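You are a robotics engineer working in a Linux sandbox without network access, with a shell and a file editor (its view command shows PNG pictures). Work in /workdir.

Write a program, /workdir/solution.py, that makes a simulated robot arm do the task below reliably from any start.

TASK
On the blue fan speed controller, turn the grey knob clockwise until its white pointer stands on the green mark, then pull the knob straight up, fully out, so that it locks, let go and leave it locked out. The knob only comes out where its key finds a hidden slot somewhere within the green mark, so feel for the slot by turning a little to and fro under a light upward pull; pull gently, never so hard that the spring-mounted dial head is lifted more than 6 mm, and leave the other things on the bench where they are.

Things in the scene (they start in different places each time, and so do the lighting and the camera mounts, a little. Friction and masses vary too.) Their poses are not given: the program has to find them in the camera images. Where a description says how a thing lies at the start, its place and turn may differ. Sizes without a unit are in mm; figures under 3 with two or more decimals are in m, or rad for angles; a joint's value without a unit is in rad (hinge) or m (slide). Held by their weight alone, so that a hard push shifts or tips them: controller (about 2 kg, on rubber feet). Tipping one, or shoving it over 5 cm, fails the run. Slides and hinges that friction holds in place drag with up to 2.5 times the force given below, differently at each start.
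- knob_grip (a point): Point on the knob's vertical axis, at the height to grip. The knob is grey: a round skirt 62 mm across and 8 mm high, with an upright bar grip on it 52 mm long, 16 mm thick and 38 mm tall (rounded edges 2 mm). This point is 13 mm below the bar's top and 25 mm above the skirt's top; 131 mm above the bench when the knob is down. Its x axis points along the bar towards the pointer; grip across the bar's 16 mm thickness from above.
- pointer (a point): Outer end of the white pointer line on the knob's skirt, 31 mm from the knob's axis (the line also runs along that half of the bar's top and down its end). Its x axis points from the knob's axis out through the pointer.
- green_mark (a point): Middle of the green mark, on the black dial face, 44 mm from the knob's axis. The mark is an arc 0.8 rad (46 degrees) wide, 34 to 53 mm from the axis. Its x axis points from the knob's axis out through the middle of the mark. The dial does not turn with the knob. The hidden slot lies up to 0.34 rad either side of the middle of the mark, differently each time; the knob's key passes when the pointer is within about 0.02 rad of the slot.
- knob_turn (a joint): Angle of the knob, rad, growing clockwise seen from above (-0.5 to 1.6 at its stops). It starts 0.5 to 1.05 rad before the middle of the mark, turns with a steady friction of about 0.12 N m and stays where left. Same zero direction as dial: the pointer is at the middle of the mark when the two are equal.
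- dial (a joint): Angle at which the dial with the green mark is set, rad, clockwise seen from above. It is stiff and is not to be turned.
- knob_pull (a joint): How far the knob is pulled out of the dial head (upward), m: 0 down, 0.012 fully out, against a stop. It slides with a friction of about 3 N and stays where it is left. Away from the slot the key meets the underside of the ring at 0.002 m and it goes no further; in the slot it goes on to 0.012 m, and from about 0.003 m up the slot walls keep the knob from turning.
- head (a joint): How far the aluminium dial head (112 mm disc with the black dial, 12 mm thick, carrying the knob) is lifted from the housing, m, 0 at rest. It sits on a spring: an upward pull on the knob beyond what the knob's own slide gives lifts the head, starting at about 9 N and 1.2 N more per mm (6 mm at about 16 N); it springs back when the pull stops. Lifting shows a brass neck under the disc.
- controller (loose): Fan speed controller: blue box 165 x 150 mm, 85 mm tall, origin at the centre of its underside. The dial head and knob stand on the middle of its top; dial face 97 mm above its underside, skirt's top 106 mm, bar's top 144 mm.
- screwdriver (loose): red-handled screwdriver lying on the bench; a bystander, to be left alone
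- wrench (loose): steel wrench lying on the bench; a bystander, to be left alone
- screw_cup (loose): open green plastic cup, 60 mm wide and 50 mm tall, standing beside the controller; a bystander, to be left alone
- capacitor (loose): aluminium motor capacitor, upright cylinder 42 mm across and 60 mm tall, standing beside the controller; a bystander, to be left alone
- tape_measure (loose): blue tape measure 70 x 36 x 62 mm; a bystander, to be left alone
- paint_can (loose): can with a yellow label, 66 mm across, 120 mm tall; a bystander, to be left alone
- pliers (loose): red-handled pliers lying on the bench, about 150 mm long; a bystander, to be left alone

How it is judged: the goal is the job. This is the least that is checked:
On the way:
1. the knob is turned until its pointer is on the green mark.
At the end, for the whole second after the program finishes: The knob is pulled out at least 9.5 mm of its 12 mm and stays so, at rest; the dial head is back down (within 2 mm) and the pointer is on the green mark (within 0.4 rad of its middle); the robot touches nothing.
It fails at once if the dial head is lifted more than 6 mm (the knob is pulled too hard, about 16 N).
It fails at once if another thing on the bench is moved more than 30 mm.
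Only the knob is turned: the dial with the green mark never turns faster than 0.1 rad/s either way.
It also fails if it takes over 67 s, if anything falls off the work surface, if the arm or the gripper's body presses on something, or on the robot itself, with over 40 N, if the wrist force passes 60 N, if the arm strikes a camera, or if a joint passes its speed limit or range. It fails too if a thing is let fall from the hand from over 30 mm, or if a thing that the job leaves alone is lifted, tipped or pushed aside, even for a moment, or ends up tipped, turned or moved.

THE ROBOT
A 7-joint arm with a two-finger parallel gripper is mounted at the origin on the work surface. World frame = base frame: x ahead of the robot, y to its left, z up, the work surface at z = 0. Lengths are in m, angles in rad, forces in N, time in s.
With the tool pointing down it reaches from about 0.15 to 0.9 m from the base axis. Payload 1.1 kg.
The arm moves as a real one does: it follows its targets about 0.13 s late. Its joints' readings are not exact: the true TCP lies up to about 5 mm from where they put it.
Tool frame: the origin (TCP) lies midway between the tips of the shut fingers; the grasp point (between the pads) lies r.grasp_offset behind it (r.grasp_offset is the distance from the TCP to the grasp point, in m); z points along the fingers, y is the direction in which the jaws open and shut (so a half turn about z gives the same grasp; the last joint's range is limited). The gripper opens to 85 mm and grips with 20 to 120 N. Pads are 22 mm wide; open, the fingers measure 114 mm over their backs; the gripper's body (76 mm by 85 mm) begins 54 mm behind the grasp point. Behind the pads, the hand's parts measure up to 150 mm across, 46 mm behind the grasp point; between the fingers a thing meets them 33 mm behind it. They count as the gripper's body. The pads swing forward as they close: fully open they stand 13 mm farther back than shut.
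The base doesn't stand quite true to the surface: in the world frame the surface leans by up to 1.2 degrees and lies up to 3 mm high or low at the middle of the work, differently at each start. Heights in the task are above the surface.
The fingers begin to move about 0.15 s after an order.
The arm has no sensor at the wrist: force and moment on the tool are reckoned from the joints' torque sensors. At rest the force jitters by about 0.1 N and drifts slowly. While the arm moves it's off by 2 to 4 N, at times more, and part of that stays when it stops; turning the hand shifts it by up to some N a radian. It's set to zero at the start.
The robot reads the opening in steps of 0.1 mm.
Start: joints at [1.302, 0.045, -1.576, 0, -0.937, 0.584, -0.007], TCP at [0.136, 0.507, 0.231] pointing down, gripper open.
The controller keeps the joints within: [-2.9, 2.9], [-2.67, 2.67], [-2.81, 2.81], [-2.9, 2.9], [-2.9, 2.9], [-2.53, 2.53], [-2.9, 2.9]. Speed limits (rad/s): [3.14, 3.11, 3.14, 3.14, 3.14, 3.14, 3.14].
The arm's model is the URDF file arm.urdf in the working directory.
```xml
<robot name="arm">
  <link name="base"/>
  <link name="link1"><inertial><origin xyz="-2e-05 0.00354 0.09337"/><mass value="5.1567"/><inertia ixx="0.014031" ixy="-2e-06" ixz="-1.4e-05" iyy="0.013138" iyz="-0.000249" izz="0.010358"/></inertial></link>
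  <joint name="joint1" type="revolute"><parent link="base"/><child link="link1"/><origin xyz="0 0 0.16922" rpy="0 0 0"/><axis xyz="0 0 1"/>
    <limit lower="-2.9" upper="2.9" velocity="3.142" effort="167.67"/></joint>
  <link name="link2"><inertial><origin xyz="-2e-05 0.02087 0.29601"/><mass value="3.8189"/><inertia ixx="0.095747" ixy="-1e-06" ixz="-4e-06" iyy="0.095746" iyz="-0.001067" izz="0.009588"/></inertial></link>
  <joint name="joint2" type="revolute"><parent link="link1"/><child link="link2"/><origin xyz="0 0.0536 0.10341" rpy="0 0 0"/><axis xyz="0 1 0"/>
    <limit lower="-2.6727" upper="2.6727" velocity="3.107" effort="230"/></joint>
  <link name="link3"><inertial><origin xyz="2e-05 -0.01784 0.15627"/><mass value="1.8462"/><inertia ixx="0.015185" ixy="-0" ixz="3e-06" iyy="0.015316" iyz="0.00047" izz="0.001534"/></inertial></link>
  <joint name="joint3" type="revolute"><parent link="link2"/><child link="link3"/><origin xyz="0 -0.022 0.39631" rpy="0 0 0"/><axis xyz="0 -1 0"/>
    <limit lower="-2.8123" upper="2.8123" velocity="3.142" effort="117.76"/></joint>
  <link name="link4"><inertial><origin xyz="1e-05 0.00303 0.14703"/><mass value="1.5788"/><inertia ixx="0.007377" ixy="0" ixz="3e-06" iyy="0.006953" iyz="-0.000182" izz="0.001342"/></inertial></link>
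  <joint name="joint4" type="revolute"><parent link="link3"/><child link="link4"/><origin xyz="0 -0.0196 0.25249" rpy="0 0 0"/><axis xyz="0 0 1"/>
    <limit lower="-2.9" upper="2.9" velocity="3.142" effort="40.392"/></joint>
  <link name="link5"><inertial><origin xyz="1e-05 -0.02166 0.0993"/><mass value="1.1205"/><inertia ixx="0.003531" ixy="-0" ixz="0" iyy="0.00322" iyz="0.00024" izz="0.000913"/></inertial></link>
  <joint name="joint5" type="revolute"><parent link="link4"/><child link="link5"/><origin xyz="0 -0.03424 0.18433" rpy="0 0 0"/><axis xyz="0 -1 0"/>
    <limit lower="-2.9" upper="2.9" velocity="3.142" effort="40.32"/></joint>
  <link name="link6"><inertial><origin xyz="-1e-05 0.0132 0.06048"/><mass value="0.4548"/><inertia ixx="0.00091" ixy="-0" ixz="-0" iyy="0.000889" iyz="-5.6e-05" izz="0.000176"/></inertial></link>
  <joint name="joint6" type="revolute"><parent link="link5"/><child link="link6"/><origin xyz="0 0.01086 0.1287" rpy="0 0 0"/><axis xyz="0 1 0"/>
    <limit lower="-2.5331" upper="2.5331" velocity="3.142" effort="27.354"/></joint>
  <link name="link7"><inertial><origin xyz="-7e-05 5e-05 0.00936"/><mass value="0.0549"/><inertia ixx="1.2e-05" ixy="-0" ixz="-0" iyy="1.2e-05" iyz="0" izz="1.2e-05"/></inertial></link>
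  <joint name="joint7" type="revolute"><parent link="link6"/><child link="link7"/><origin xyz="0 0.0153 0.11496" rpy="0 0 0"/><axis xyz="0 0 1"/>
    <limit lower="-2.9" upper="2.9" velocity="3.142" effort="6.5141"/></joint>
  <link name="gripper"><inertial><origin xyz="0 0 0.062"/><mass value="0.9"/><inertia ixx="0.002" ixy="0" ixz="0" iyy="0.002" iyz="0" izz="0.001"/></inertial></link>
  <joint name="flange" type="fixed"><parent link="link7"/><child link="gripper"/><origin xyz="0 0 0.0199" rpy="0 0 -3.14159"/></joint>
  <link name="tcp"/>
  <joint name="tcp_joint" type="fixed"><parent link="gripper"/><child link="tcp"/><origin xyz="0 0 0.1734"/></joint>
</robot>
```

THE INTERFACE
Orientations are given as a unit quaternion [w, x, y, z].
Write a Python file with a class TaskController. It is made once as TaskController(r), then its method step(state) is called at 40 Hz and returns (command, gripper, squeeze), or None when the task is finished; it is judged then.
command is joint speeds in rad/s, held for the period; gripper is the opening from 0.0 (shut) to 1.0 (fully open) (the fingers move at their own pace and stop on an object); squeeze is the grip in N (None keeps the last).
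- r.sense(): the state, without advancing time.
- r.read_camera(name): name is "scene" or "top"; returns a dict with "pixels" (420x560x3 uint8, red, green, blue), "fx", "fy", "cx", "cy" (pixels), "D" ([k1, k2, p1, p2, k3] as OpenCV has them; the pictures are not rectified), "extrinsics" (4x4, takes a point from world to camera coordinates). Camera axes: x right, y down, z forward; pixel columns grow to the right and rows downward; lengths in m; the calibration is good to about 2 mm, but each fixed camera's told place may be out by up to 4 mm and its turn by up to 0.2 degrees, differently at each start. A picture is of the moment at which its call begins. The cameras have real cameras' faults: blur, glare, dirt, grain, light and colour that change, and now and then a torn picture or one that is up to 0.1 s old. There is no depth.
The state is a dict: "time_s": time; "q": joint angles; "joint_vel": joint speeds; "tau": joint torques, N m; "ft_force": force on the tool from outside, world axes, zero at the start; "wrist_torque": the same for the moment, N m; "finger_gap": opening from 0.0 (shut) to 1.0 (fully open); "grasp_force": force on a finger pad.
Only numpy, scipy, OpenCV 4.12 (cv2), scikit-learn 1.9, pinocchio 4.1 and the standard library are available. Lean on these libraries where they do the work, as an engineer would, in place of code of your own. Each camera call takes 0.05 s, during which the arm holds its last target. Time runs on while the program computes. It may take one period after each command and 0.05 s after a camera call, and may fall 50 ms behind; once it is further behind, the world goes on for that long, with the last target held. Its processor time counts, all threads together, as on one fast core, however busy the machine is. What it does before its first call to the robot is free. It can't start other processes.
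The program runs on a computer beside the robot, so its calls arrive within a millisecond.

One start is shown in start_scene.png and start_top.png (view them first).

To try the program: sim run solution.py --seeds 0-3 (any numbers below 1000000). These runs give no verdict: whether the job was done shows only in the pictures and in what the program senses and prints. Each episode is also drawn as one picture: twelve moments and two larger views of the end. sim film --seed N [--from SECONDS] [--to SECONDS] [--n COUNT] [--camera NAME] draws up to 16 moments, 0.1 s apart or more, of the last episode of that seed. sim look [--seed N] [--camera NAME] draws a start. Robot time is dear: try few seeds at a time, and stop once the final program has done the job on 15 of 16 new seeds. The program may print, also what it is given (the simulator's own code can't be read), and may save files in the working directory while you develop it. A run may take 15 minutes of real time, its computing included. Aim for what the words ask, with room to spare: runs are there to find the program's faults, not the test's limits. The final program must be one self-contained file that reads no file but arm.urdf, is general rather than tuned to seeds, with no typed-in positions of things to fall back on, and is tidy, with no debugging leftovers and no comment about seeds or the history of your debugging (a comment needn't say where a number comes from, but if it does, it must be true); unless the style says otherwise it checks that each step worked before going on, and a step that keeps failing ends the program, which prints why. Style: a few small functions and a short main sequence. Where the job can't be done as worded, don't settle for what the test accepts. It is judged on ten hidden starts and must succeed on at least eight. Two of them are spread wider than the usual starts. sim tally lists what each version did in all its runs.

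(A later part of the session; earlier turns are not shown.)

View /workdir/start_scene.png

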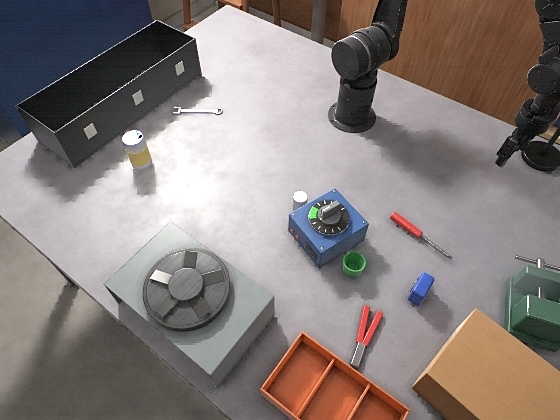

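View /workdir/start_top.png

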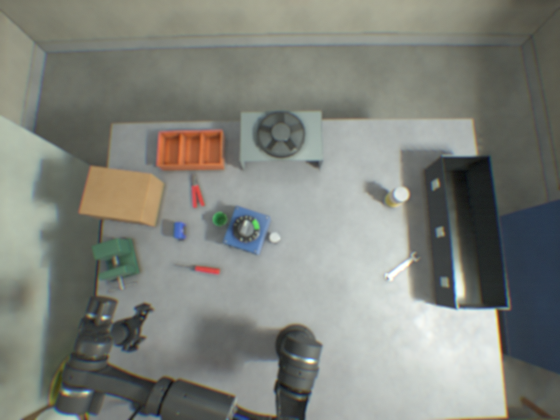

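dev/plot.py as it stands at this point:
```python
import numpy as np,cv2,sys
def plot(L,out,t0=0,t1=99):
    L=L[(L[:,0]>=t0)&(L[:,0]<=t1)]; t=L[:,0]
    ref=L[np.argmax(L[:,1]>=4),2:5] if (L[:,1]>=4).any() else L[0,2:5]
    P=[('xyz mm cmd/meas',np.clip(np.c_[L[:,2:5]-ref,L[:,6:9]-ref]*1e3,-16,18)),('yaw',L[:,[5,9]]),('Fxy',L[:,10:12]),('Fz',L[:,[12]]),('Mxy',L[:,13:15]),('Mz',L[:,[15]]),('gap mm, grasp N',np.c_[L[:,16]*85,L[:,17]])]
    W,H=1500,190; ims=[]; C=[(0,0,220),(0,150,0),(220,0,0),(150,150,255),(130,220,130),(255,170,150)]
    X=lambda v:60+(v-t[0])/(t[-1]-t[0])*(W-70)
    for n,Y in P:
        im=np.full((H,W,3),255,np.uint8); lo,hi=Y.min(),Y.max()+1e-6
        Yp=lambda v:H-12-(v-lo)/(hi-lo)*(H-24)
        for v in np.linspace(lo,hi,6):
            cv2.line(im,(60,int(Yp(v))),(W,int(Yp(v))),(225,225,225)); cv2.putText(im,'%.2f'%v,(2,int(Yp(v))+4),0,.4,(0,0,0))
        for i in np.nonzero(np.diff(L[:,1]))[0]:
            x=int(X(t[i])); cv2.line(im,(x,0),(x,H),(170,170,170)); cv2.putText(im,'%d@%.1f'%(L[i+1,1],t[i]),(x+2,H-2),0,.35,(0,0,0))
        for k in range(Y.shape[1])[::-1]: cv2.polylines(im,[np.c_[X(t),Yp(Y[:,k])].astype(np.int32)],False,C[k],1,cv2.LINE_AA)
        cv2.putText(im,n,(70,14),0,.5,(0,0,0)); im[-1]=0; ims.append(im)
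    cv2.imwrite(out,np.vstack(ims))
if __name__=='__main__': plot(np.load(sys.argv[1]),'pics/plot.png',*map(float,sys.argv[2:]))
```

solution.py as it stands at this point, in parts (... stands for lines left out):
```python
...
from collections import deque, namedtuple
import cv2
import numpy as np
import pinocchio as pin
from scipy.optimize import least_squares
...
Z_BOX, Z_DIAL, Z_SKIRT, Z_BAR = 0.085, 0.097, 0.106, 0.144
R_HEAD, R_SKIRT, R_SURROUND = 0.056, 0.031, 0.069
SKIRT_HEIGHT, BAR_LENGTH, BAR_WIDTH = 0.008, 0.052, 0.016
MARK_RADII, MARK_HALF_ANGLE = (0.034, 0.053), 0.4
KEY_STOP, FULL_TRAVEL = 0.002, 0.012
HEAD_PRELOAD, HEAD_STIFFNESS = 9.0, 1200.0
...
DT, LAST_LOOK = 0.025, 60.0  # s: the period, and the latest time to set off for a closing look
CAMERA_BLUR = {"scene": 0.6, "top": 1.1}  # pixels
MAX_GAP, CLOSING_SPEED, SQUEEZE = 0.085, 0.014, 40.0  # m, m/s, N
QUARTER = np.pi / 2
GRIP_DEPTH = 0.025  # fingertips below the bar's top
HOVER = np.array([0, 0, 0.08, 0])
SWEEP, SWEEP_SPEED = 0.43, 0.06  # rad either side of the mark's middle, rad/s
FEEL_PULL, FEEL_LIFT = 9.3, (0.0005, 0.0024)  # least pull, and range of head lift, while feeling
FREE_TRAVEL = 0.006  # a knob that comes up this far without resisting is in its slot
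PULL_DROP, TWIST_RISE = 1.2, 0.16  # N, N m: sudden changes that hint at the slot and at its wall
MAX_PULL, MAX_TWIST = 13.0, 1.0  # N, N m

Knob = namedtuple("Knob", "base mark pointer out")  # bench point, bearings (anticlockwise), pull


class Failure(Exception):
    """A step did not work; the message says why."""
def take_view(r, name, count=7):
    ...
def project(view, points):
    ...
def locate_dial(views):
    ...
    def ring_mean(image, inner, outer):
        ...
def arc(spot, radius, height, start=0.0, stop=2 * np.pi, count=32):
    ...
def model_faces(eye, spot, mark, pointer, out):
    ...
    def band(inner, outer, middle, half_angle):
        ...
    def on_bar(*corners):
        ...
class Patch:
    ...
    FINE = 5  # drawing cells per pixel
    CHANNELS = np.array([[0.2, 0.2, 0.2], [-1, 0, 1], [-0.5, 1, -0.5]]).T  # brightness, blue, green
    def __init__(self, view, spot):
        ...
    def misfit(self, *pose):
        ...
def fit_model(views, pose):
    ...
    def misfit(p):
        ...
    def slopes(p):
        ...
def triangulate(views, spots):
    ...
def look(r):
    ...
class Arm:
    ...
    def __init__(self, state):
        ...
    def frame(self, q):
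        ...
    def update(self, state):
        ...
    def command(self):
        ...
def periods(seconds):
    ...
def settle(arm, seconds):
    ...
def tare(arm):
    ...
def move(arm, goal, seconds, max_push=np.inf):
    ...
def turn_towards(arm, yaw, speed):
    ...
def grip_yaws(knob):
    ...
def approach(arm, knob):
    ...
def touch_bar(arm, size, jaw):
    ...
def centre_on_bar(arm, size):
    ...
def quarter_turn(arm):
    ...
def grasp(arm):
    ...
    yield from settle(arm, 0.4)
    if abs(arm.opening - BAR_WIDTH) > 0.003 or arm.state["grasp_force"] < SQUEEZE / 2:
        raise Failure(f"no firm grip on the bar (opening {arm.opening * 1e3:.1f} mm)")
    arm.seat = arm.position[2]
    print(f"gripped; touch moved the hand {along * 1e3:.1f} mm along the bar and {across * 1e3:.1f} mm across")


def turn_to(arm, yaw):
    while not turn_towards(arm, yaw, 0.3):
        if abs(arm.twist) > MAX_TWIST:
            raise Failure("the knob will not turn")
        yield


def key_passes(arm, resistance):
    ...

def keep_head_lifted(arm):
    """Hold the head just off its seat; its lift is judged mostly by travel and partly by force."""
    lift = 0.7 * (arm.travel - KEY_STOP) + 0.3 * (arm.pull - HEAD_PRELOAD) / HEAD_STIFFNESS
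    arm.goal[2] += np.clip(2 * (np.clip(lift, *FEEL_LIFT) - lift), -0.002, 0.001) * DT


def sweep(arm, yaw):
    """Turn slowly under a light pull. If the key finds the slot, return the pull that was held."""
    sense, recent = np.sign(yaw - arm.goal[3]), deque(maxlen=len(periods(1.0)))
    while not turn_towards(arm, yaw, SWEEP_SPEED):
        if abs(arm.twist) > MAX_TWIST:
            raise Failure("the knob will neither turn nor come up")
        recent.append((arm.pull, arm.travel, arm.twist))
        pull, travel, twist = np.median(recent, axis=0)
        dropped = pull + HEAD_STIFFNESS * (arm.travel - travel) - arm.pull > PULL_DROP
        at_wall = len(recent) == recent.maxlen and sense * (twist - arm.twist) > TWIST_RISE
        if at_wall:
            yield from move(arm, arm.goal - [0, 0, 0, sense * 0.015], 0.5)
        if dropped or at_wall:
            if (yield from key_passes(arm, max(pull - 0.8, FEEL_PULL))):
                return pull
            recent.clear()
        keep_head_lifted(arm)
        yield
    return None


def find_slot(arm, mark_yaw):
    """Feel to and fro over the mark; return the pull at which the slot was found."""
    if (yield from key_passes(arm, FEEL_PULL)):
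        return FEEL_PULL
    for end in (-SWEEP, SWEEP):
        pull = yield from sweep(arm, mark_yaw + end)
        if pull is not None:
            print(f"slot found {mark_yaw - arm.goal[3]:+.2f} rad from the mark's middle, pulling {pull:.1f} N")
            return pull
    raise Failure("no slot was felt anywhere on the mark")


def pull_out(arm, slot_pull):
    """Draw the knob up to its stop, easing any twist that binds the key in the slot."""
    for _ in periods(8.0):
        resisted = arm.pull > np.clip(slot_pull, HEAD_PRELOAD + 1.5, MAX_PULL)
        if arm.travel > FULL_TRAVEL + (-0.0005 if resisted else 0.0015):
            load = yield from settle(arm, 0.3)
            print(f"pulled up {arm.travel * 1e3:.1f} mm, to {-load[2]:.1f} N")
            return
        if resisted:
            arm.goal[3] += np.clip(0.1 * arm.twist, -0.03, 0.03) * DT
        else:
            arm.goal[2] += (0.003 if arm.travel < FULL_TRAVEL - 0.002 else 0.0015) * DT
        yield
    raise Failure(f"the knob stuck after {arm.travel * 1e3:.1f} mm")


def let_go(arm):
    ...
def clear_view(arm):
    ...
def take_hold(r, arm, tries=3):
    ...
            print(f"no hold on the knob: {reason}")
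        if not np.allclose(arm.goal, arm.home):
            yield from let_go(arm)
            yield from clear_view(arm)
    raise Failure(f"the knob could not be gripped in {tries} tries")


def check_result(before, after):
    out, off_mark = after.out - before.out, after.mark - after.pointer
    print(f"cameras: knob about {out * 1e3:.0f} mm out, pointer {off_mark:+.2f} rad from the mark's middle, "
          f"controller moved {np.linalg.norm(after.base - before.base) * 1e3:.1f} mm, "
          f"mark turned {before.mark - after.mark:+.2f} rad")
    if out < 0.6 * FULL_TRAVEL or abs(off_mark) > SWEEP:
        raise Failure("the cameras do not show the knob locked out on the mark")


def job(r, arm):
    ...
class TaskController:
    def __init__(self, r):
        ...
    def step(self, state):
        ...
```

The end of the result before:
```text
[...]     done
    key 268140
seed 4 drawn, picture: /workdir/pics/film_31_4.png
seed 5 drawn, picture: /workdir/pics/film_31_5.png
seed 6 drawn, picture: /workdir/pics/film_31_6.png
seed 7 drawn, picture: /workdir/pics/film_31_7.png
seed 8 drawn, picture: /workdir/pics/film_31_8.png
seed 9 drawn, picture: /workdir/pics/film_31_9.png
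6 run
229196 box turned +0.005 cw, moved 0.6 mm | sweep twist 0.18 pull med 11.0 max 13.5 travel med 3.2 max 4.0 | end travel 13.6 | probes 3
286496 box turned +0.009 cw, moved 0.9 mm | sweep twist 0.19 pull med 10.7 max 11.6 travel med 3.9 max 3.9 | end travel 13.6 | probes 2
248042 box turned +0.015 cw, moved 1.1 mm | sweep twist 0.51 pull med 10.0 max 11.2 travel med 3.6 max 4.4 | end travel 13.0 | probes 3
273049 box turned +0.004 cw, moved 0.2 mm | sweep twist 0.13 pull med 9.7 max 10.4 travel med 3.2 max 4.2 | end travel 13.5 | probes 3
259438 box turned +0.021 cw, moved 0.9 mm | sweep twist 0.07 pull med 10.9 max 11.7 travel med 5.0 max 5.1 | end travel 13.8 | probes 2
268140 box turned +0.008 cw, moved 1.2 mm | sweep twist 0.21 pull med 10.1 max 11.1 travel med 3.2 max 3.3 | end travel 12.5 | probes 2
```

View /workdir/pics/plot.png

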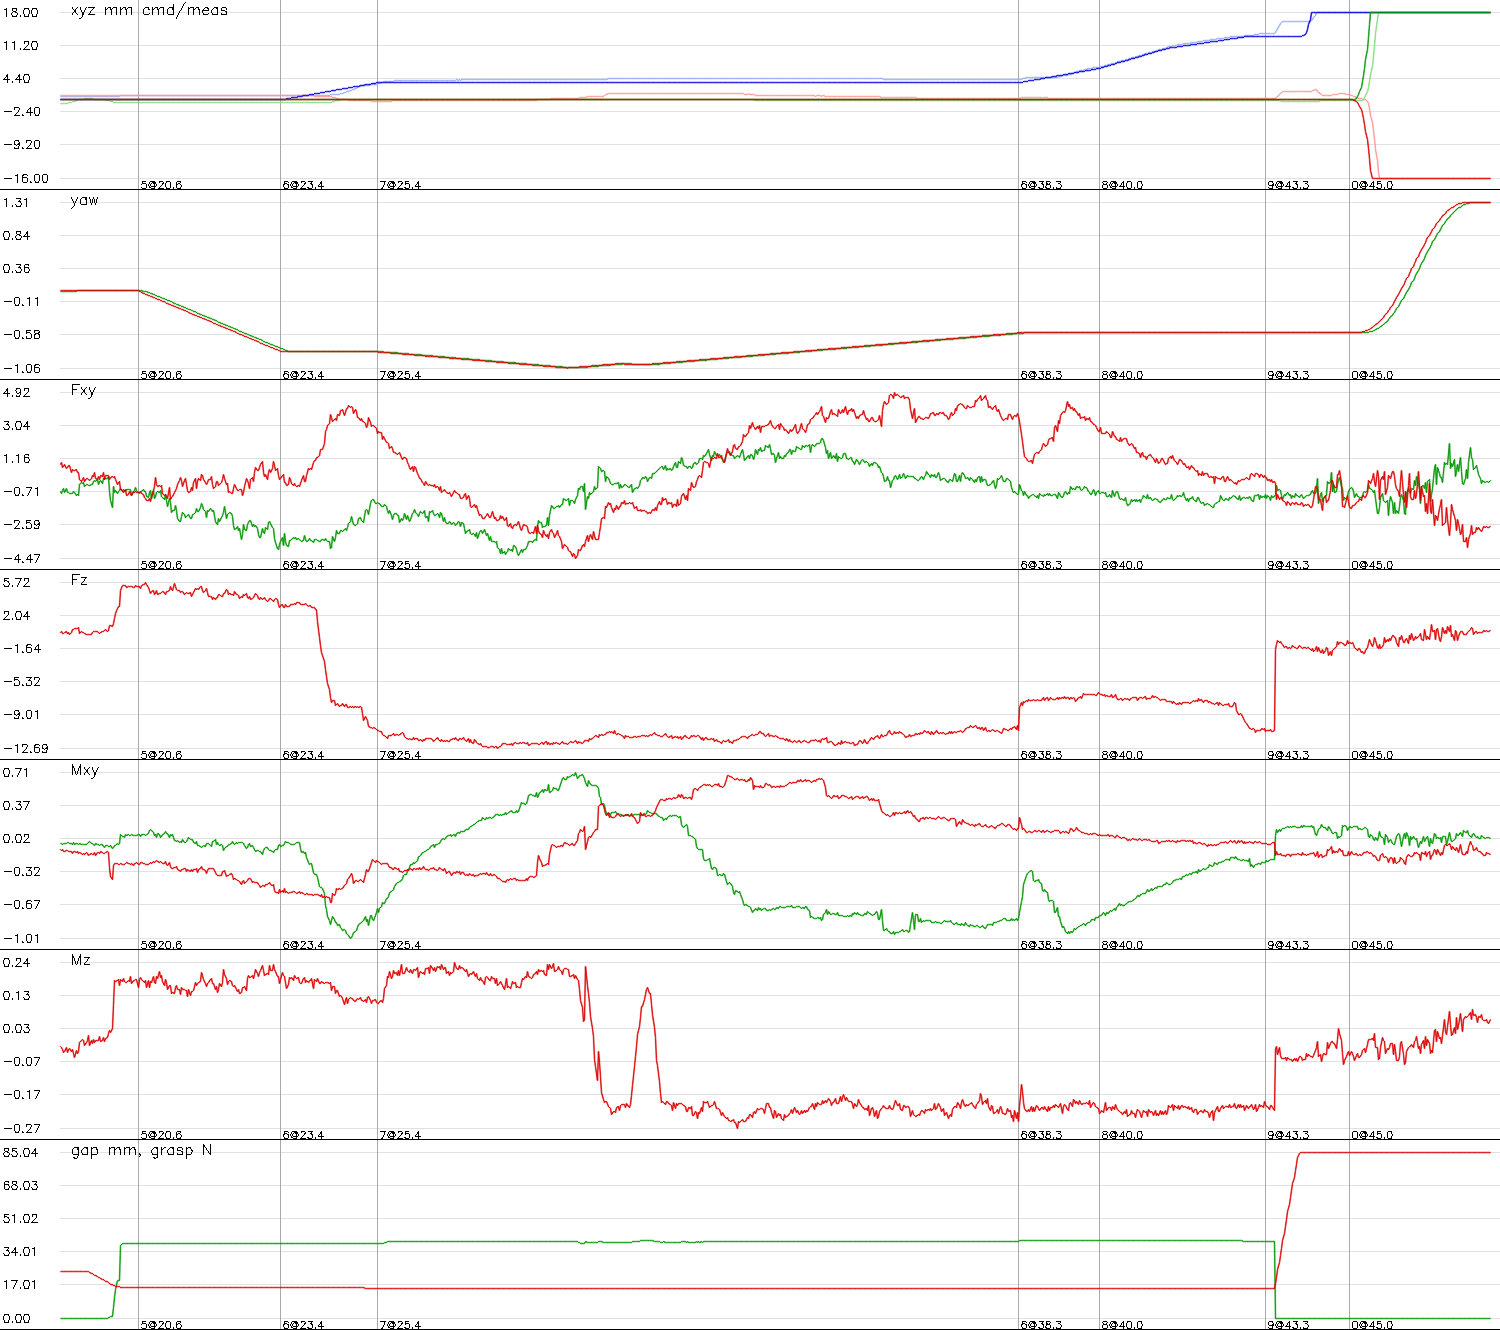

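```bash
cd /workdir; python dev/plot.py data/log_229196.npy 17 41; cp pics/plot.png pics/plot_a.png;  python dev/plot.py data/log_259438.npy 17 41; cp pics/plot.png pics/plot_b.png; python dev/plot.py data/log_248042.npy 10 43
```

View /workdir/pics/plot_a.png

View /workdir/pics/plot_b.png

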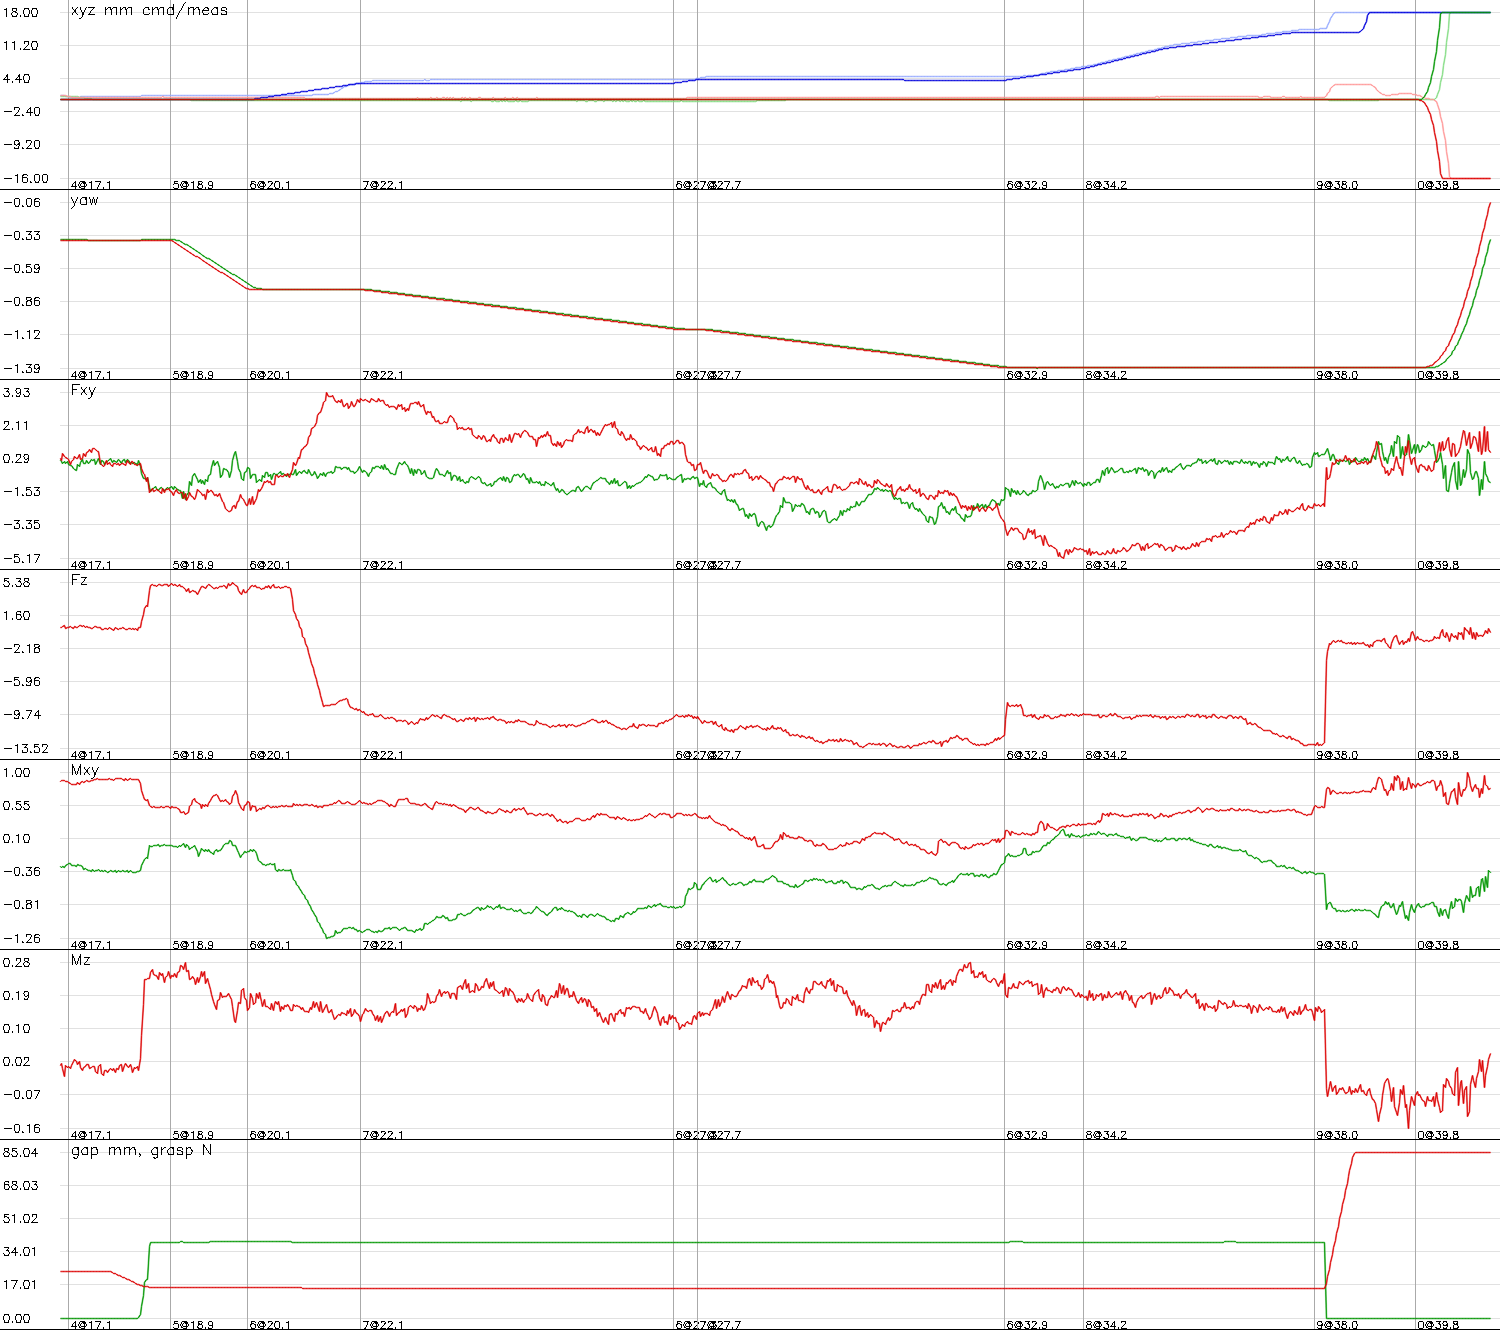

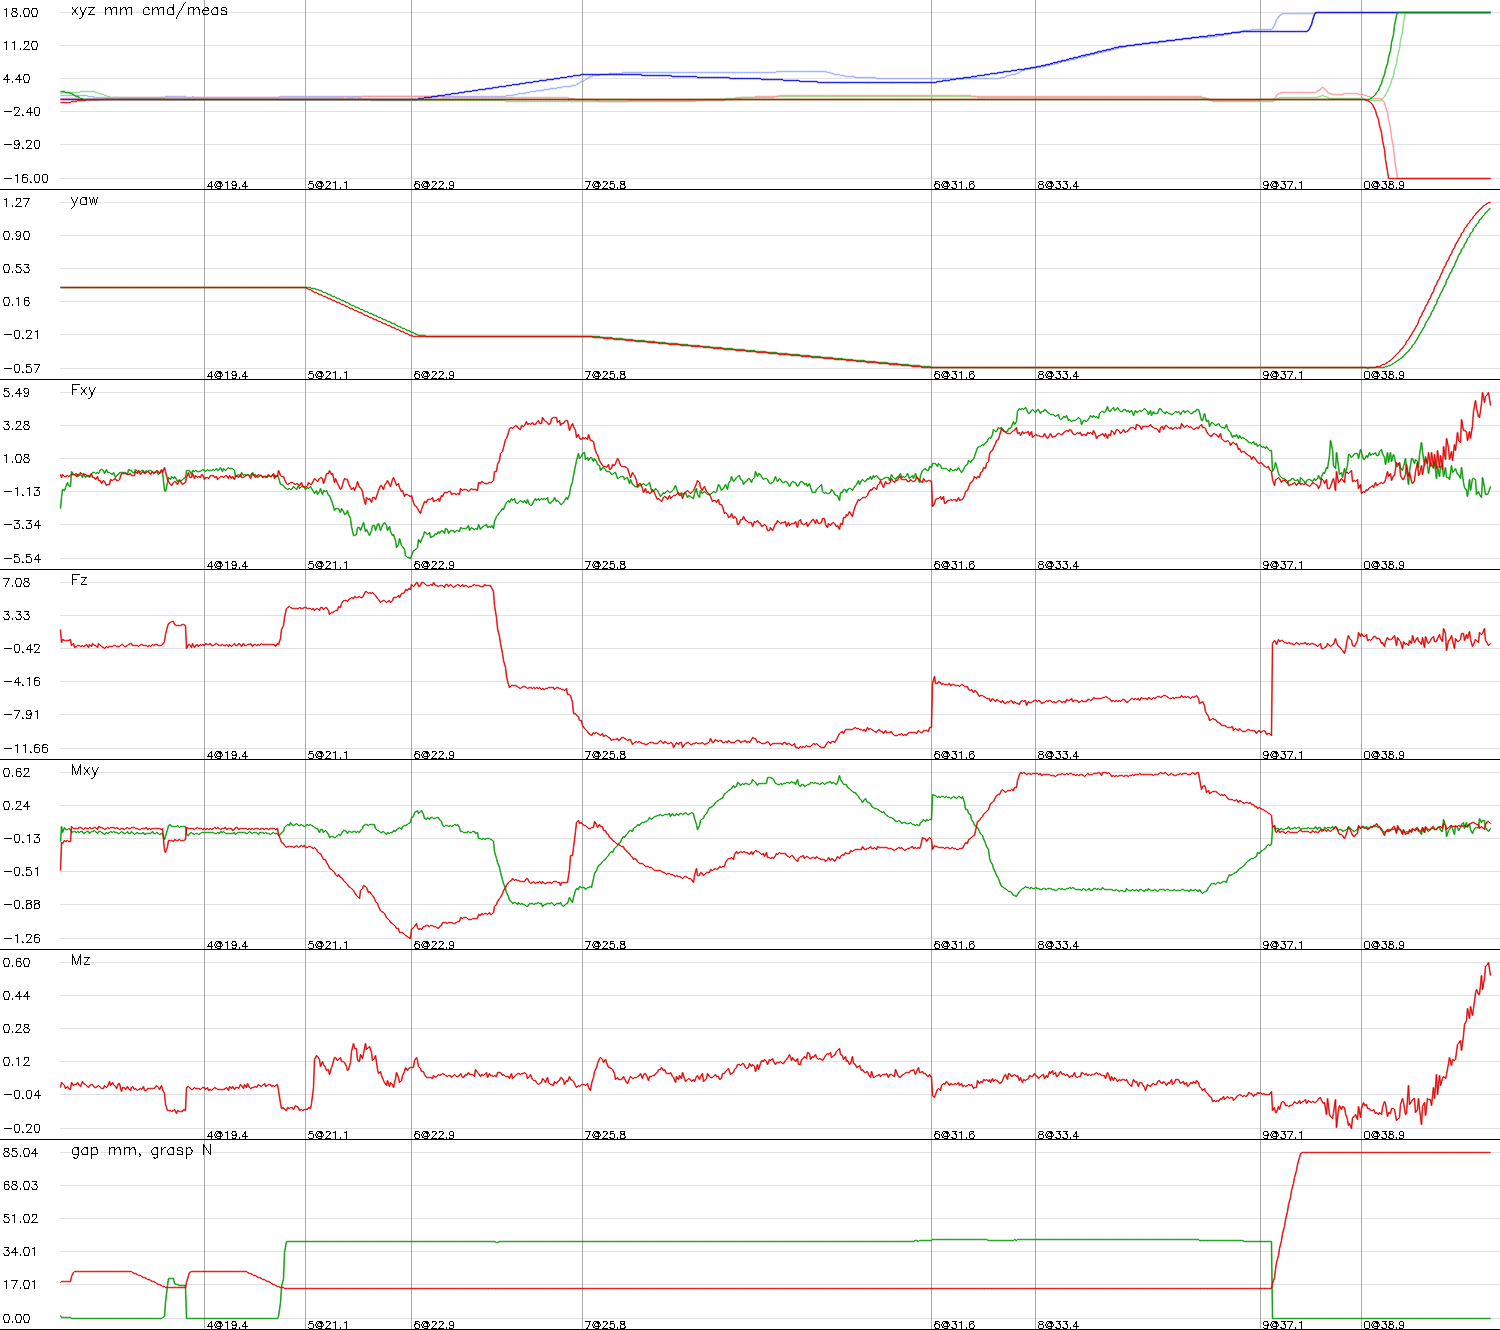

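```bash
cd /workdir; python - <<'E'
import numpy as np,glob
for f in glob.glob('data/log_[0-9]*.npy'):
    L=np.load(f); i=np.nonzero(L[:,1]==7)[0]; c=-L[:,12]-1200*L[:,25]
    st=np.array([np.median(c[k-10:k+1])-c[k] for k in range(i[0],i[-1]+6)])
    tw=np.array([abs(L[k,15]-np.median(L[k-59:k+1,15])) for k in range(i[0]+60,i[-1])] or [0])
    print(f,'noise max %.2f'%st[:-9].max(),'at slot',st[-8:].round(1),'twist noise %.2f'%tw.max())
E
```

```text
data/log_278367.npy noise max 5.96 at slot [ 0.1 -0.1  0.4  0.1  0.1  0.1  0.2  0.2] twist noise 0.25
data/log_259438.npy noise max 0.60 at slot [0.  0.4 0.4 5.4 6.2 5.3 5.  5.2] twist noise 0.09
data/log_268140.npy noise max 0.76 at slot [0.3 0.3 0.4 2.3 2.5 2.6 2.4 2.1] twist noise 0.11
data/log_258337.npy noise max 0.67 at slot [0.1 0.6 0.3 3.1 3.4 3.3 3.4 3.2] twist noise 0.05
data/log_273049.npy noise max 0.81 at slot [-0.3  0.   0.2  4.1  4.5  4.3  4.7  4.8] twist noise 0.03
data/log_274506.npy noise max 0.59 at slot [-0.1  0.4 -0.1  2.4  2.9  2.5  3.1  3. ] twist noise 0.42
data/log_286496.npy noise max 0.59 at slot [ 0.1 -0.   0.2  5.9  6.   6.7  6.8  7.3] twist noise 0.14
data/log_229196.npy noise max 0.61 at slot [0.5 0.5 0.5 2.2 4.1 3.7 3.5 3.4] twist noise 0.10
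data/log_248042.npy noise max 0.62 at slot [-0.1 -0.1 -0.2  4.8  4.5  4.9  5.2  5.1] twist noise 0.21
data/log_237536.npy noise max 0.56 at slot [0.5 0.3 0.  2.6 3.6 3.1 3.6 3.4] twist noise 0.10
```

```bash
cd /workdir; python - <<'E'
s=open('solution.py').read()
def rep(a,b):
    global s
    assert s.count(a)==1,a
    s=s.replace(a,b)
def between(a,b,new):
    global s
    i=s.index(a); j=s.index(b,i); s=s[:i]+new+s[j:]
between('def sweep','def find_slot','''def sweep(arm, yaw):
    """Turn slowly under a light pull. If the key finds the slot, return the pull that was held."""
    sense = np.sign(yaw - arm.goal[3])
    pulls, twists = deque(maxlen=len(periods(0.3))), deque(maxlen=len(periods(1.5)))
    while not turn_towards(arm, yaw, SWEEP_SPEED):
        if abs(arm.twist) > MAX_TWIST:
            raise Failure("the knob will neither turn nor come up")
        pulls.append((arm.pull, arm.travel))
        twists.append(arm.twist)
        pull, travel = np.median(pulls, axis=0)
        dropped = pull + HEAD_STIFFNESS * (arm.travel - travel) - arm.pull > PULL_DROP
        at_wall = len(twists) == twists.maxlen and sense * (np.median(twists) - arm.twist) > TWIST_RISE
        if at_wall:
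            yield from move(arm, arm.goal - [0, 0, 0, sense * 0.02], 0.5)
        if dropped or at_wall:
            if (yield from key_passes(arm, max(pull, FEEL_PULL) + 0.3)):
                return pull
            pulls.clear()
            twists.clear()
        keep_head_lifted(arm)
        yield
    return None


''')
rep("= 1.2, 0.16","= 1.3, 0.2"); rep("FREE_TRAVEL = 0.006","FREE_TRAVEL = 0.007"); rep("= 13.0, 1.0","= 13.5, 1.0")
rep("np.clip(slot_pull, HEAD_PRELOAD + 1.5, MAX_PULL)","np.clip(slot_pull + 0.5, HEAD_PRELOAD + 1.5, MAX_PULL)")
rep("def turn_to(arm, yaw):\n",'def turn_to(arm, yaw):\n    """Turn the gripped knob without pulling."""\n')
rep("def check_result(before, after):\n",'def check_result(before, after):\n    """Compare the closing look with the first; it gives the knob\'s height only to a few mm."""\n')
open('solution.py','w').write(s)
E
sed -n '/^# -* moving/,$p' solution.py; awk 'length>120' solution.py; sim run solution.py --seeds 100-107
```

```text
# ---------------------------------------------------------------- moving

class Arm:
    """Drives the downward-pointing hand to `goal` (x, y, z, yaw) and the fingers to `gap` (m)."""

    def __init__(self, state):
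        self.model = pin.buildModelFromUrdf("arm.urdf")
        self.data, self.tcp = self.model.createData(), self.model.getFrameId("tcp")
        self.q = state["q"].copy()
        frame = self.frame(self.q)
        self.goal = np.r_[frame.translation, np.arctan2(frame.rotation[1, 0], frame.rotation[0, 0])]
        self.home = self.goal.copy()
        self.gap, self.squeeze = MAX_GAP, 20.0
        self.seat = 0.0  # the hand's height when it grips the knob that is down
        self.zero, self.zero_yaw, self.drift = np.zeros(4), self.goal[3], np.zeros(4)  # drift is per rad of yaw
        self.update(state)

    def frame(self, q):
        pin.framesForwardKinematics(self.model, self.data, q)
        return self.data.oMf[self.tcp].copy()

    def update(self, state):
        """Take in the readings; `load` is the force on the hand and the moment about the vertical."""
        self.state, self.position = state, self.frame(state["q"]).translation
        zero = self.zero + self.drift * (self.goal[3] - self.zero_yaw)
        self.load = np.r_[state["ft_force"], state["wrist_torque"][2]] - zero
        self.pull, self.twist = -self.load[2], self.load[3]
        self.travel, self.opening = self.position[2] - self.seat, state["finger_gap"] * MAX_GAP

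    def command(self):
        frame, wanted = self.frame(self.q), pin.rpy.rpyToMatrix(np.pi, 0, self.goal[3])
        error = np.r_[self.goal[:3] - frame.translation, pin.log3(wanted @ frame.rotation.T)]
        jacobian = pin.computeFrameJacobian(self.model, self.data, self.q, self.tcp, pin.LOCAL_WORLD_ALIGNED)
        speeds = jacobian.T @ np.linalg.solve(jacobian @ jacobian.T + 1e-5 * np.eye(6), error) / DT
        speeds /= max(1.0, np.abs(speeds).max() / 2.2)
        self.q += speeds * DT
        return speeds, self.gap / MAX_GAP, self.squeeze


def periods(seconds):
    return range(round(seconds / DT))


def settle(arm, seconds):
    """Wait, and return the mean load meanwhile."""
    loads = []
    for _ in periods(seconds):
        yield
        loads.append(arm.load)
    return np.mean(loads, axis=0)


def tare(arm):
    """Let the free hand come to rest and zero its load; return the load that was taken off."""
    yield from settle(arm, 0.3)
    load = yield from settle(arm, 0.2)
    arm.zero = arm.zero + arm.drift * (arm.goal[3] - arm.zero_yaw) + load
    arm.zero_yaw = arm.goal[3]
    arm.update(arm.state)
    return load


def move(arm, goal, seconds, max_push=np.inf):
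    """Go smoothly along a straight line; give up if something pushes the hand upward."""
    start = arm.goal.copy()
    for u in np.linspace(0, 1, len(periods(seconds))):
        arm.goal = start + (goal - start) * u ** 3 * (10 - 15 * u + 6 * u * u)
        if arm.load[2] > max_push:
            raise Failure("the fingers came down on something")
        yield


def turn_towards(arm, yaw, speed):
    """Advance the turn by one period; true once it is complete."""
    arm.goal[3] += np.clip(yaw - arm.goal[3], -speed * DT, speed * DT)
    return abs(yaw - arm.goal[3]) < 1e-9


# ---------------------------------------------------------------- the job's steps

def grip_yaws(knob):
    """Hand yaws at the pointer and at the mark, in the half turn that keeps the last joint mid-range."""
    bearing = np.arctan2(knob.base[1], knob.base[0])
    half_turns = np.pi * np.round((bearing - knob.pointer + QUARTER / 2) / np.pi)
    return knob.pointer + half_turns, knob.mark + half_turns


def approach(arm, knob):
    """Bring the open fingers down over the two ends of the bar."""
    goal = np.r_[knob.base + [0, 0, Z_BAR - GRIP_DEPTH], grip_yaws(knob)[0] - QUARTER]
    yield from move(arm, goal + HOVER, 3.0)
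    yield from tare(arm)
    yield from move(arm, goal, 1.5, max_push=10.0)


def touch_bar(arm, size, jaw):
    """Close slowly until a finger touches the bar; return how far along `jaw` its middle is from the goal."""
    yield from tare(arm)
    while arm.state["grasp_force"] < 0.5 and abs(arm.load[:2] @ jaw) < 2.5:
        if arm.opening < size - 0.004:
            raise Failure("the fingers found no bar between them")
        arm.gap = max(0.0, arm.gap - CLOSING_SPEED * DT)
        yield
    clearance, lag = max(0.0, arm.opening - size), (arm.position - arm.goal[:3])[:2] @ jaw
    arm.gap = arm.opening - 0.0005
    push = (yield from settle(arm, 0.2))[:2] @ jaw
    return lag + np.copysign(clearance / 2, push)


def centre_on_bar(arm, size):
    """Shift the hand along its jaws until both fingers meet the bar together."""
    jaw, start = np.array([-np.sin(arm.goal[3]), np.cos(arm.goal[3])]), arm.goal[:2].copy()
    for _ in range(4):
        offset = yield from touch_bar(arm, size, jaw)
        arm.gap = max(arm.opening + 0.003, size + 0.008)
        yield from move(arm, arm.goal + np.r_[offset * jaw, 0, 0], 0.5)
        arm.gap = size + 0.008
        if abs(offset) < 0.0015:
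            return (arm.goal[:2] - start) @ jaw
    raise Failure("the fingers could not be centred on the bar")


def quarter_turn(arm):
    """Swing the open fingers round the bar, and learn how turning the hand shifts the load's zero."""
    arm.gap = MAX_GAP
    yield from tare(arm)
    yield from move(arm, arm.goal + [0, 0, 0, QUARTER], 1.3)
    arm.gap = BAR_WIDTH + 0.036
    arm.drift = arm.drift + (yield from tare(arm)) / QUARTER


def grasp(arm):
    """Find the knob's axis by touch, first along the bar and then across it, and grip the bar."""
    along = yield from centre_on_bar(arm, BAR_LENGTH)
    yield from quarter_turn(arm)
    across = yield from centre_on_bar(arm, BAR_WIDTH)
    yield from tare(arm)
    while arm.gap > BAR_WIDTH - 0.003:
        arm.gap -= CLOSING_SPEED * DT
        yield
    arm.gap, arm.squeeze = 0.0, SQUEEZE
    yield from settle(arm, 0.4)
    if abs(arm.opening - BAR_WIDTH) > 0.003 or arm.state["grasp_force"] < SQUEEZE / 2:
        raise Failure(f"no firm grip on the bar (opening {arm.opening * 1e3:.1f} mm)")
    arm.seat = arm.position[2]
    print(f"gripped; touch moved the hand {along * 1e3:.1f} mm along the bar and {across * 1e3:.1f} mm across")


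def turn_to(arm, yaw):
    """Turn the gripped knob without pulling."""
    while not turn_towards(arm, yaw, 0.3):
        if abs(arm.twist) > MAX_TWIST:
            raise Failure("the knob will not turn")
        yield


def key_passes(arm, resistance):
    """Rise gently: true if the knob comes up freely, false if the pull reaches `resistance` first."""
    for _ in periods(6.0):
        if arm.pull > MAX_PULL or (arm.pull > resistance and arm.travel > KEY_STOP + 0.0005):
            return False
        if arm.travel > FREE_TRAVEL:
            return True
        arm.goal[2] += 0.0018 * DT
        yield
    raise Failure("the hand does not rise")


def keep_head_lifted(arm):
    """Hold the head just off its seat; its lift is judged mostly by travel and partly by force."""
    lift = 0.7 * (arm.travel - KEY_STOP) + 0.3 * (arm.pull - HEAD_PRELOAD) / HEAD_STIFFNESS
    arm.goal[2] += np.clip(2 * (np.clip(lift, *FEEL_LIFT) - lift), -0.002, 0.001) * DT


def sweep(arm, yaw):
    """Turn slowly under a light pull. If the key finds the slot, return the pull that was held."""
    sense = np.sign(yaw - arm.goal[3])
    pulls, twists = deque(maxlen=len(periods(0.3))), deque(maxlen=len(periods(1.5)))
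    while not turn_towards(arm, yaw, SWEEP_SPEED):
        if abs(arm.twist) > MAX_TWIST:
            raise Failure("the knob will neither turn nor come up")
        pulls.append((arm.pull, arm.travel))
        twists.append(arm.twist)
        pull, travel = np.median(pulls, axis=0)
        dropped = pull + HEAD_STIFFNESS * (arm.travel - travel) - arm.pull > PULL_DROP
        at_wall = len(twists) == twists.maxlen and sense * (np.median(twists) - arm.twist) > TWIST_RISE
        if at_wall:
            yield from move(arm, arm.goal - [0, 0, 0, sense * 0.02], 0.5)
        if dropped or at_wall:
            if (yield from key_passes(arm, max(pull, FEEL_PULL) + 0.3)):
                return pull
            pulls.clear()
            twists.clear()
        keep_head_lifted(arm)
        yield
    return None


def find_slot(arm, mark_yaw):
    """Feel to and fro over the mark; return the pull at which the slot was found."""
    if (yield from key_passes(arm, FEEL_PULL)):
        return FEEL_PULL
    for end in (-SWEEP, SWEEP):
        pull = yield from sweep(arm, mark_yaw + end)
        if pull is not None:
            print(f"slot found {mark_yaw - arm.goal[3]:+.2f} rad from the mark's middle, pulling {pull:.1f} N")
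            return pull
    raise Failure("no slot was felt anywhere on the mark")


def pull_out(arm, slot_pull):
    """Draw the knob up to its stop, easing any twist that binds the key in the slot."""
    for _ in periods(8.0):
        resisted = arm.pull > np.clip(slot_pull + 0.5, HEAD_PRELOAD + 1.5, MAX_PULL)
        if arm.travel > FULL_TRAVEL + (-0.0005 if resisted else 0.0015):
            load = yield from settle(arm, 0.3)
            print(f"pulled up {arm.travel * 1e3:.1f} mm, to {-load[2]:.1f} N")
            return
        if resisted:
            arm.goal[3] += np.clip(0.1 * arm.twist, -0.03, 0.03) * DT
        else:
            arm.goal[2] += (0.003 if arm.travel < FULL_TRAVEL - 0.002 else 0.0015) * DT
        yield
    raise Failure(f"the knob stuck after {arm.travel * 1e3:.1f} mm")


def let_go(arm):
    arm.gap, arm.squeeze = MAX_GAP, 20.0
    yield from settle(arm, 0.7)
    yield from move(arm, arm.goal + HOVER, 1.0)


def clear_view(arm):
    yield from move(arm, arm.home, 2.5)
    yield from settle(arm, 0.3)


def take_hold(r, arm, tries=3):
    """Find and grip the knob, starting afresh if that goes wrong; return the knob as it was seen."""
    for _ in range(tries):
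        try:
            knob = look(r)
            yield from approach(arm, knob)
            yield from grasp(arm)
            return knob
        except Failure as reason:
            print(f"no hold on the knob: {reason}")
        if not np.allclose(arm.goal, arm.home):
            yield from let_go(arm)
            yield from clear_view(arm)
    raise Failure(f"the knob could not be gripped in {tries} tries")


def check_result(before, after):
    """Compare the closing look with the first; it gives the knob's height only to a few mm."""
    out, off_mark = after.out - before.out, after.mark - after.pointer
    print(f"cameras: knob about {out * 1e3:.0f} mm out, pointer {off_mark:+.2f} rad from the mark's middle, "
          f"controller moved {np.linalg.norm(after.base - before.base) * 1e3:.1f} mm, "
          f"mark turned {before.mark - after.mark:+.2f} rad")
    if out < 0.6 * FULL_TRAVEL or abs(off_mark) > SWEEP:
        raise Failure("the cameras do not show the knob locked out on the mark")


def job(r, arm):
    knob = yield from take_hold(r, arm)
    pointer_yaw, mark_yaw = grip_yaws(knob)
    try:
        yield from turn_to(arm, min(pointer_yaw, mark_yaw + SWEEP))
        slot_pull = yield from find_slot(arm, mark_yaw)
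        yield from pull_out(arm, slot_pull)
    except Failure:
        yield from let_go(arm)
        raise
    yield from let_go(arm)
    if arm.state["time_s"] < LAST_LOOK:
        yield from clear_view(arm)
        check_result(knob, look(r))
    print("done")


class TaskController:
    def __init__(self, r):
        self.arm = Arm(r.sense())
        self.job = job(r, self.arm)

    def step(self, state):
        self.arm.update(state)
        try:
            next(self.job)
        except StopIteration:
            return None
        except Failure as reason:
            print(f"stopped: {reason}")
            return None
        return self.arm.command()
seed 100: ran (47.27 s, 0.84 s of it while the program computed)
  peaks (forces smoothed over 0.04 s; joint_speed as a share of its limit): {'wrist_N': 10.77, 'joint_speed': 0.67}
  printed:
    gripped; touch moved the hand 3.9 mm along the bar and 2.1 mm across
    slot found +0.23 rad from the mark's middle, pulling 9.0 N
    pulled up 13.3 mm, to 10.8 N
    cameras: knob about 12 mm out, pointer +0.18 rad from the mark's middle, controller moved 0.3 mm, mark turned +0.00 rad
    done
seed 101: ran (50.29 s, 0.79 s of it while the program computed)
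  peaks (forces smoothed over 0.04 s; joint_speed as a share of its limit): {'wrist_N': 12.83, 'joint_speed': 0.67}
  printed:
    gripped; touch moved the hand -2.6 mm along the bar and -5.1 mm across
    slot found +0.20 rad from the mark's middle, pulling 8.1 N
    pulled up 15.0 mm, to 12.9 N
    cameras: knob about 8 mm out, pointer +0.30 rad from the mark's middle, controller moved 3.9 mm, mark turned +0.02 rad
    done
seed 102: stopped at 67.00 s: out of time (67.0 s, 1.35 s of it while the program computed)
  peaks (forces smoothed over 0.04 s; joint_speed as a share of its limit): {'wrist_N': 8.94, 'joint_speed': 0.67}
  printed:
    no hold on the knob: the fingers could not be centred on the bar
    no hold on the knob: the fingers could not be centred on the bar
seed 103: ran (41.26 s, 0.91 s of it while the program computed)
  peaks (forces smoothed over 0.04 s; joint_speed as a share of its limit): {'wrist_N': 10.81, 'joint_speed': 0.67}
  printed:
    gripped; touch moved the hand -2.1 mm along the bar and -5.5 mm across
    slot found -0.17 rad from the mark's middle, pulling 10.8 N
    pulled up 13.7 mm, to 11.0 N
    cameras: knob about 13 mm out, pointer -0.15 rad from the mark's middle, controller moved 0.2 mm, mark turned +0.01 rad
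    done
seed 104: ran (46.5 s, 0.97 s of it while the program computed)
  peaks (forces smoothed over 0.04 s; joint_speed as a share of its limit): {'wrist_N': 11.91, 'joint_speed': 0.67}
  printed:
    gripped; touch moved the hand 4.0 mm along the bar and -3.3 mm across
    slot found +0.17 rad from the mark's middle, pulling 9.2 N
    pulled up 13.3 mm, to 10.4 N
    cameras: knob about 11 mm out, pointer +0.13 rad from the mark's middle, controller moved 0.6 mm, mark turned +0.03 rad
    done
seed 105: ran (48.14 s, 1.44 s of it while the program computed)
  peaks (forces smoothed over 0.04 s; joint_speed as a share of its limit): {'wrist_N': 12.38, 'joint_speed': 0.67}
  printed:
    gripped; touch moved the hand -0.3 mm along the bar and -6.1 mm across
    slot found +0.25 rad from the mark's middle, pulling 12.0 N
    pulled up 13.7 mm, to 12.5 N
    cameras: knob about 11 mm out, pointer +0.15 rad from the mark's middle, controller moved 0.4 mm, mark turned +0.01 rad
    done
seed 106: ran (39.99 s, 1.04 s of it while the program computed)
  peaks (forces smoothed over 0.04 s; joint_speed as a share of its limit): {'wrist_N': 11.44, 'joint_speed': 0.67}
  printed:
    gripped; touch moved the hand -1.1 mm along the bar and -2.7 mm across
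    slot found -0.19 rad from the mark's middle, pulling 10.8 N
    pulled up 13.8 mm, to 10.5 N
    cameras: knob about -11 mm out, pointer -0.19 rad from the mark's middle, controller moved 0.6 mm, mark turned +0.02 rad
    stopped: the cameras do not show the knob locked out on the mark
seed 107: ran (41.53 s, 0.86 s of it while the program computed)
  peaks (forces smoothed over 0.04 s; joint_speed as a share of its limit): {'wrist_N': 10.92, 'joint_speed': 0.67}
  printed:
    gripped; touch moved the hand -2.4 mm along the bar and -0.9 mm across
    slot found -0.10 rad from the mark's middle, pulling 11.4 N
    pulled up 13.8 mm, to 11.0 N
    cameras: knob about 12 mm out, pointer -0.06 rad from the mark's middle, controller moved 0.6 mm, mark turned -0.00 rad
    done
seed 100 drawn, picture: /workdir/pics/film_39_100.png
seed 101 drawn, picture: /workdir/pics/film_39_101.png
seed 102 drawn, picture: /workdir/pics/film_39_102.png
seed 103 drawn, picture: /workdir/pics/film_39_103.png
seed 104 drawn, picture: /workdir/pics/film_39_104.png
seed 105 drawn, picture: /workdir/pics/film_39_105.png
seed 106 drawn, picture: /workdir/pics/film_39_106.png
seed 107 drawn, picture: /workdir/pics/film_39_107.png
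8 run
```

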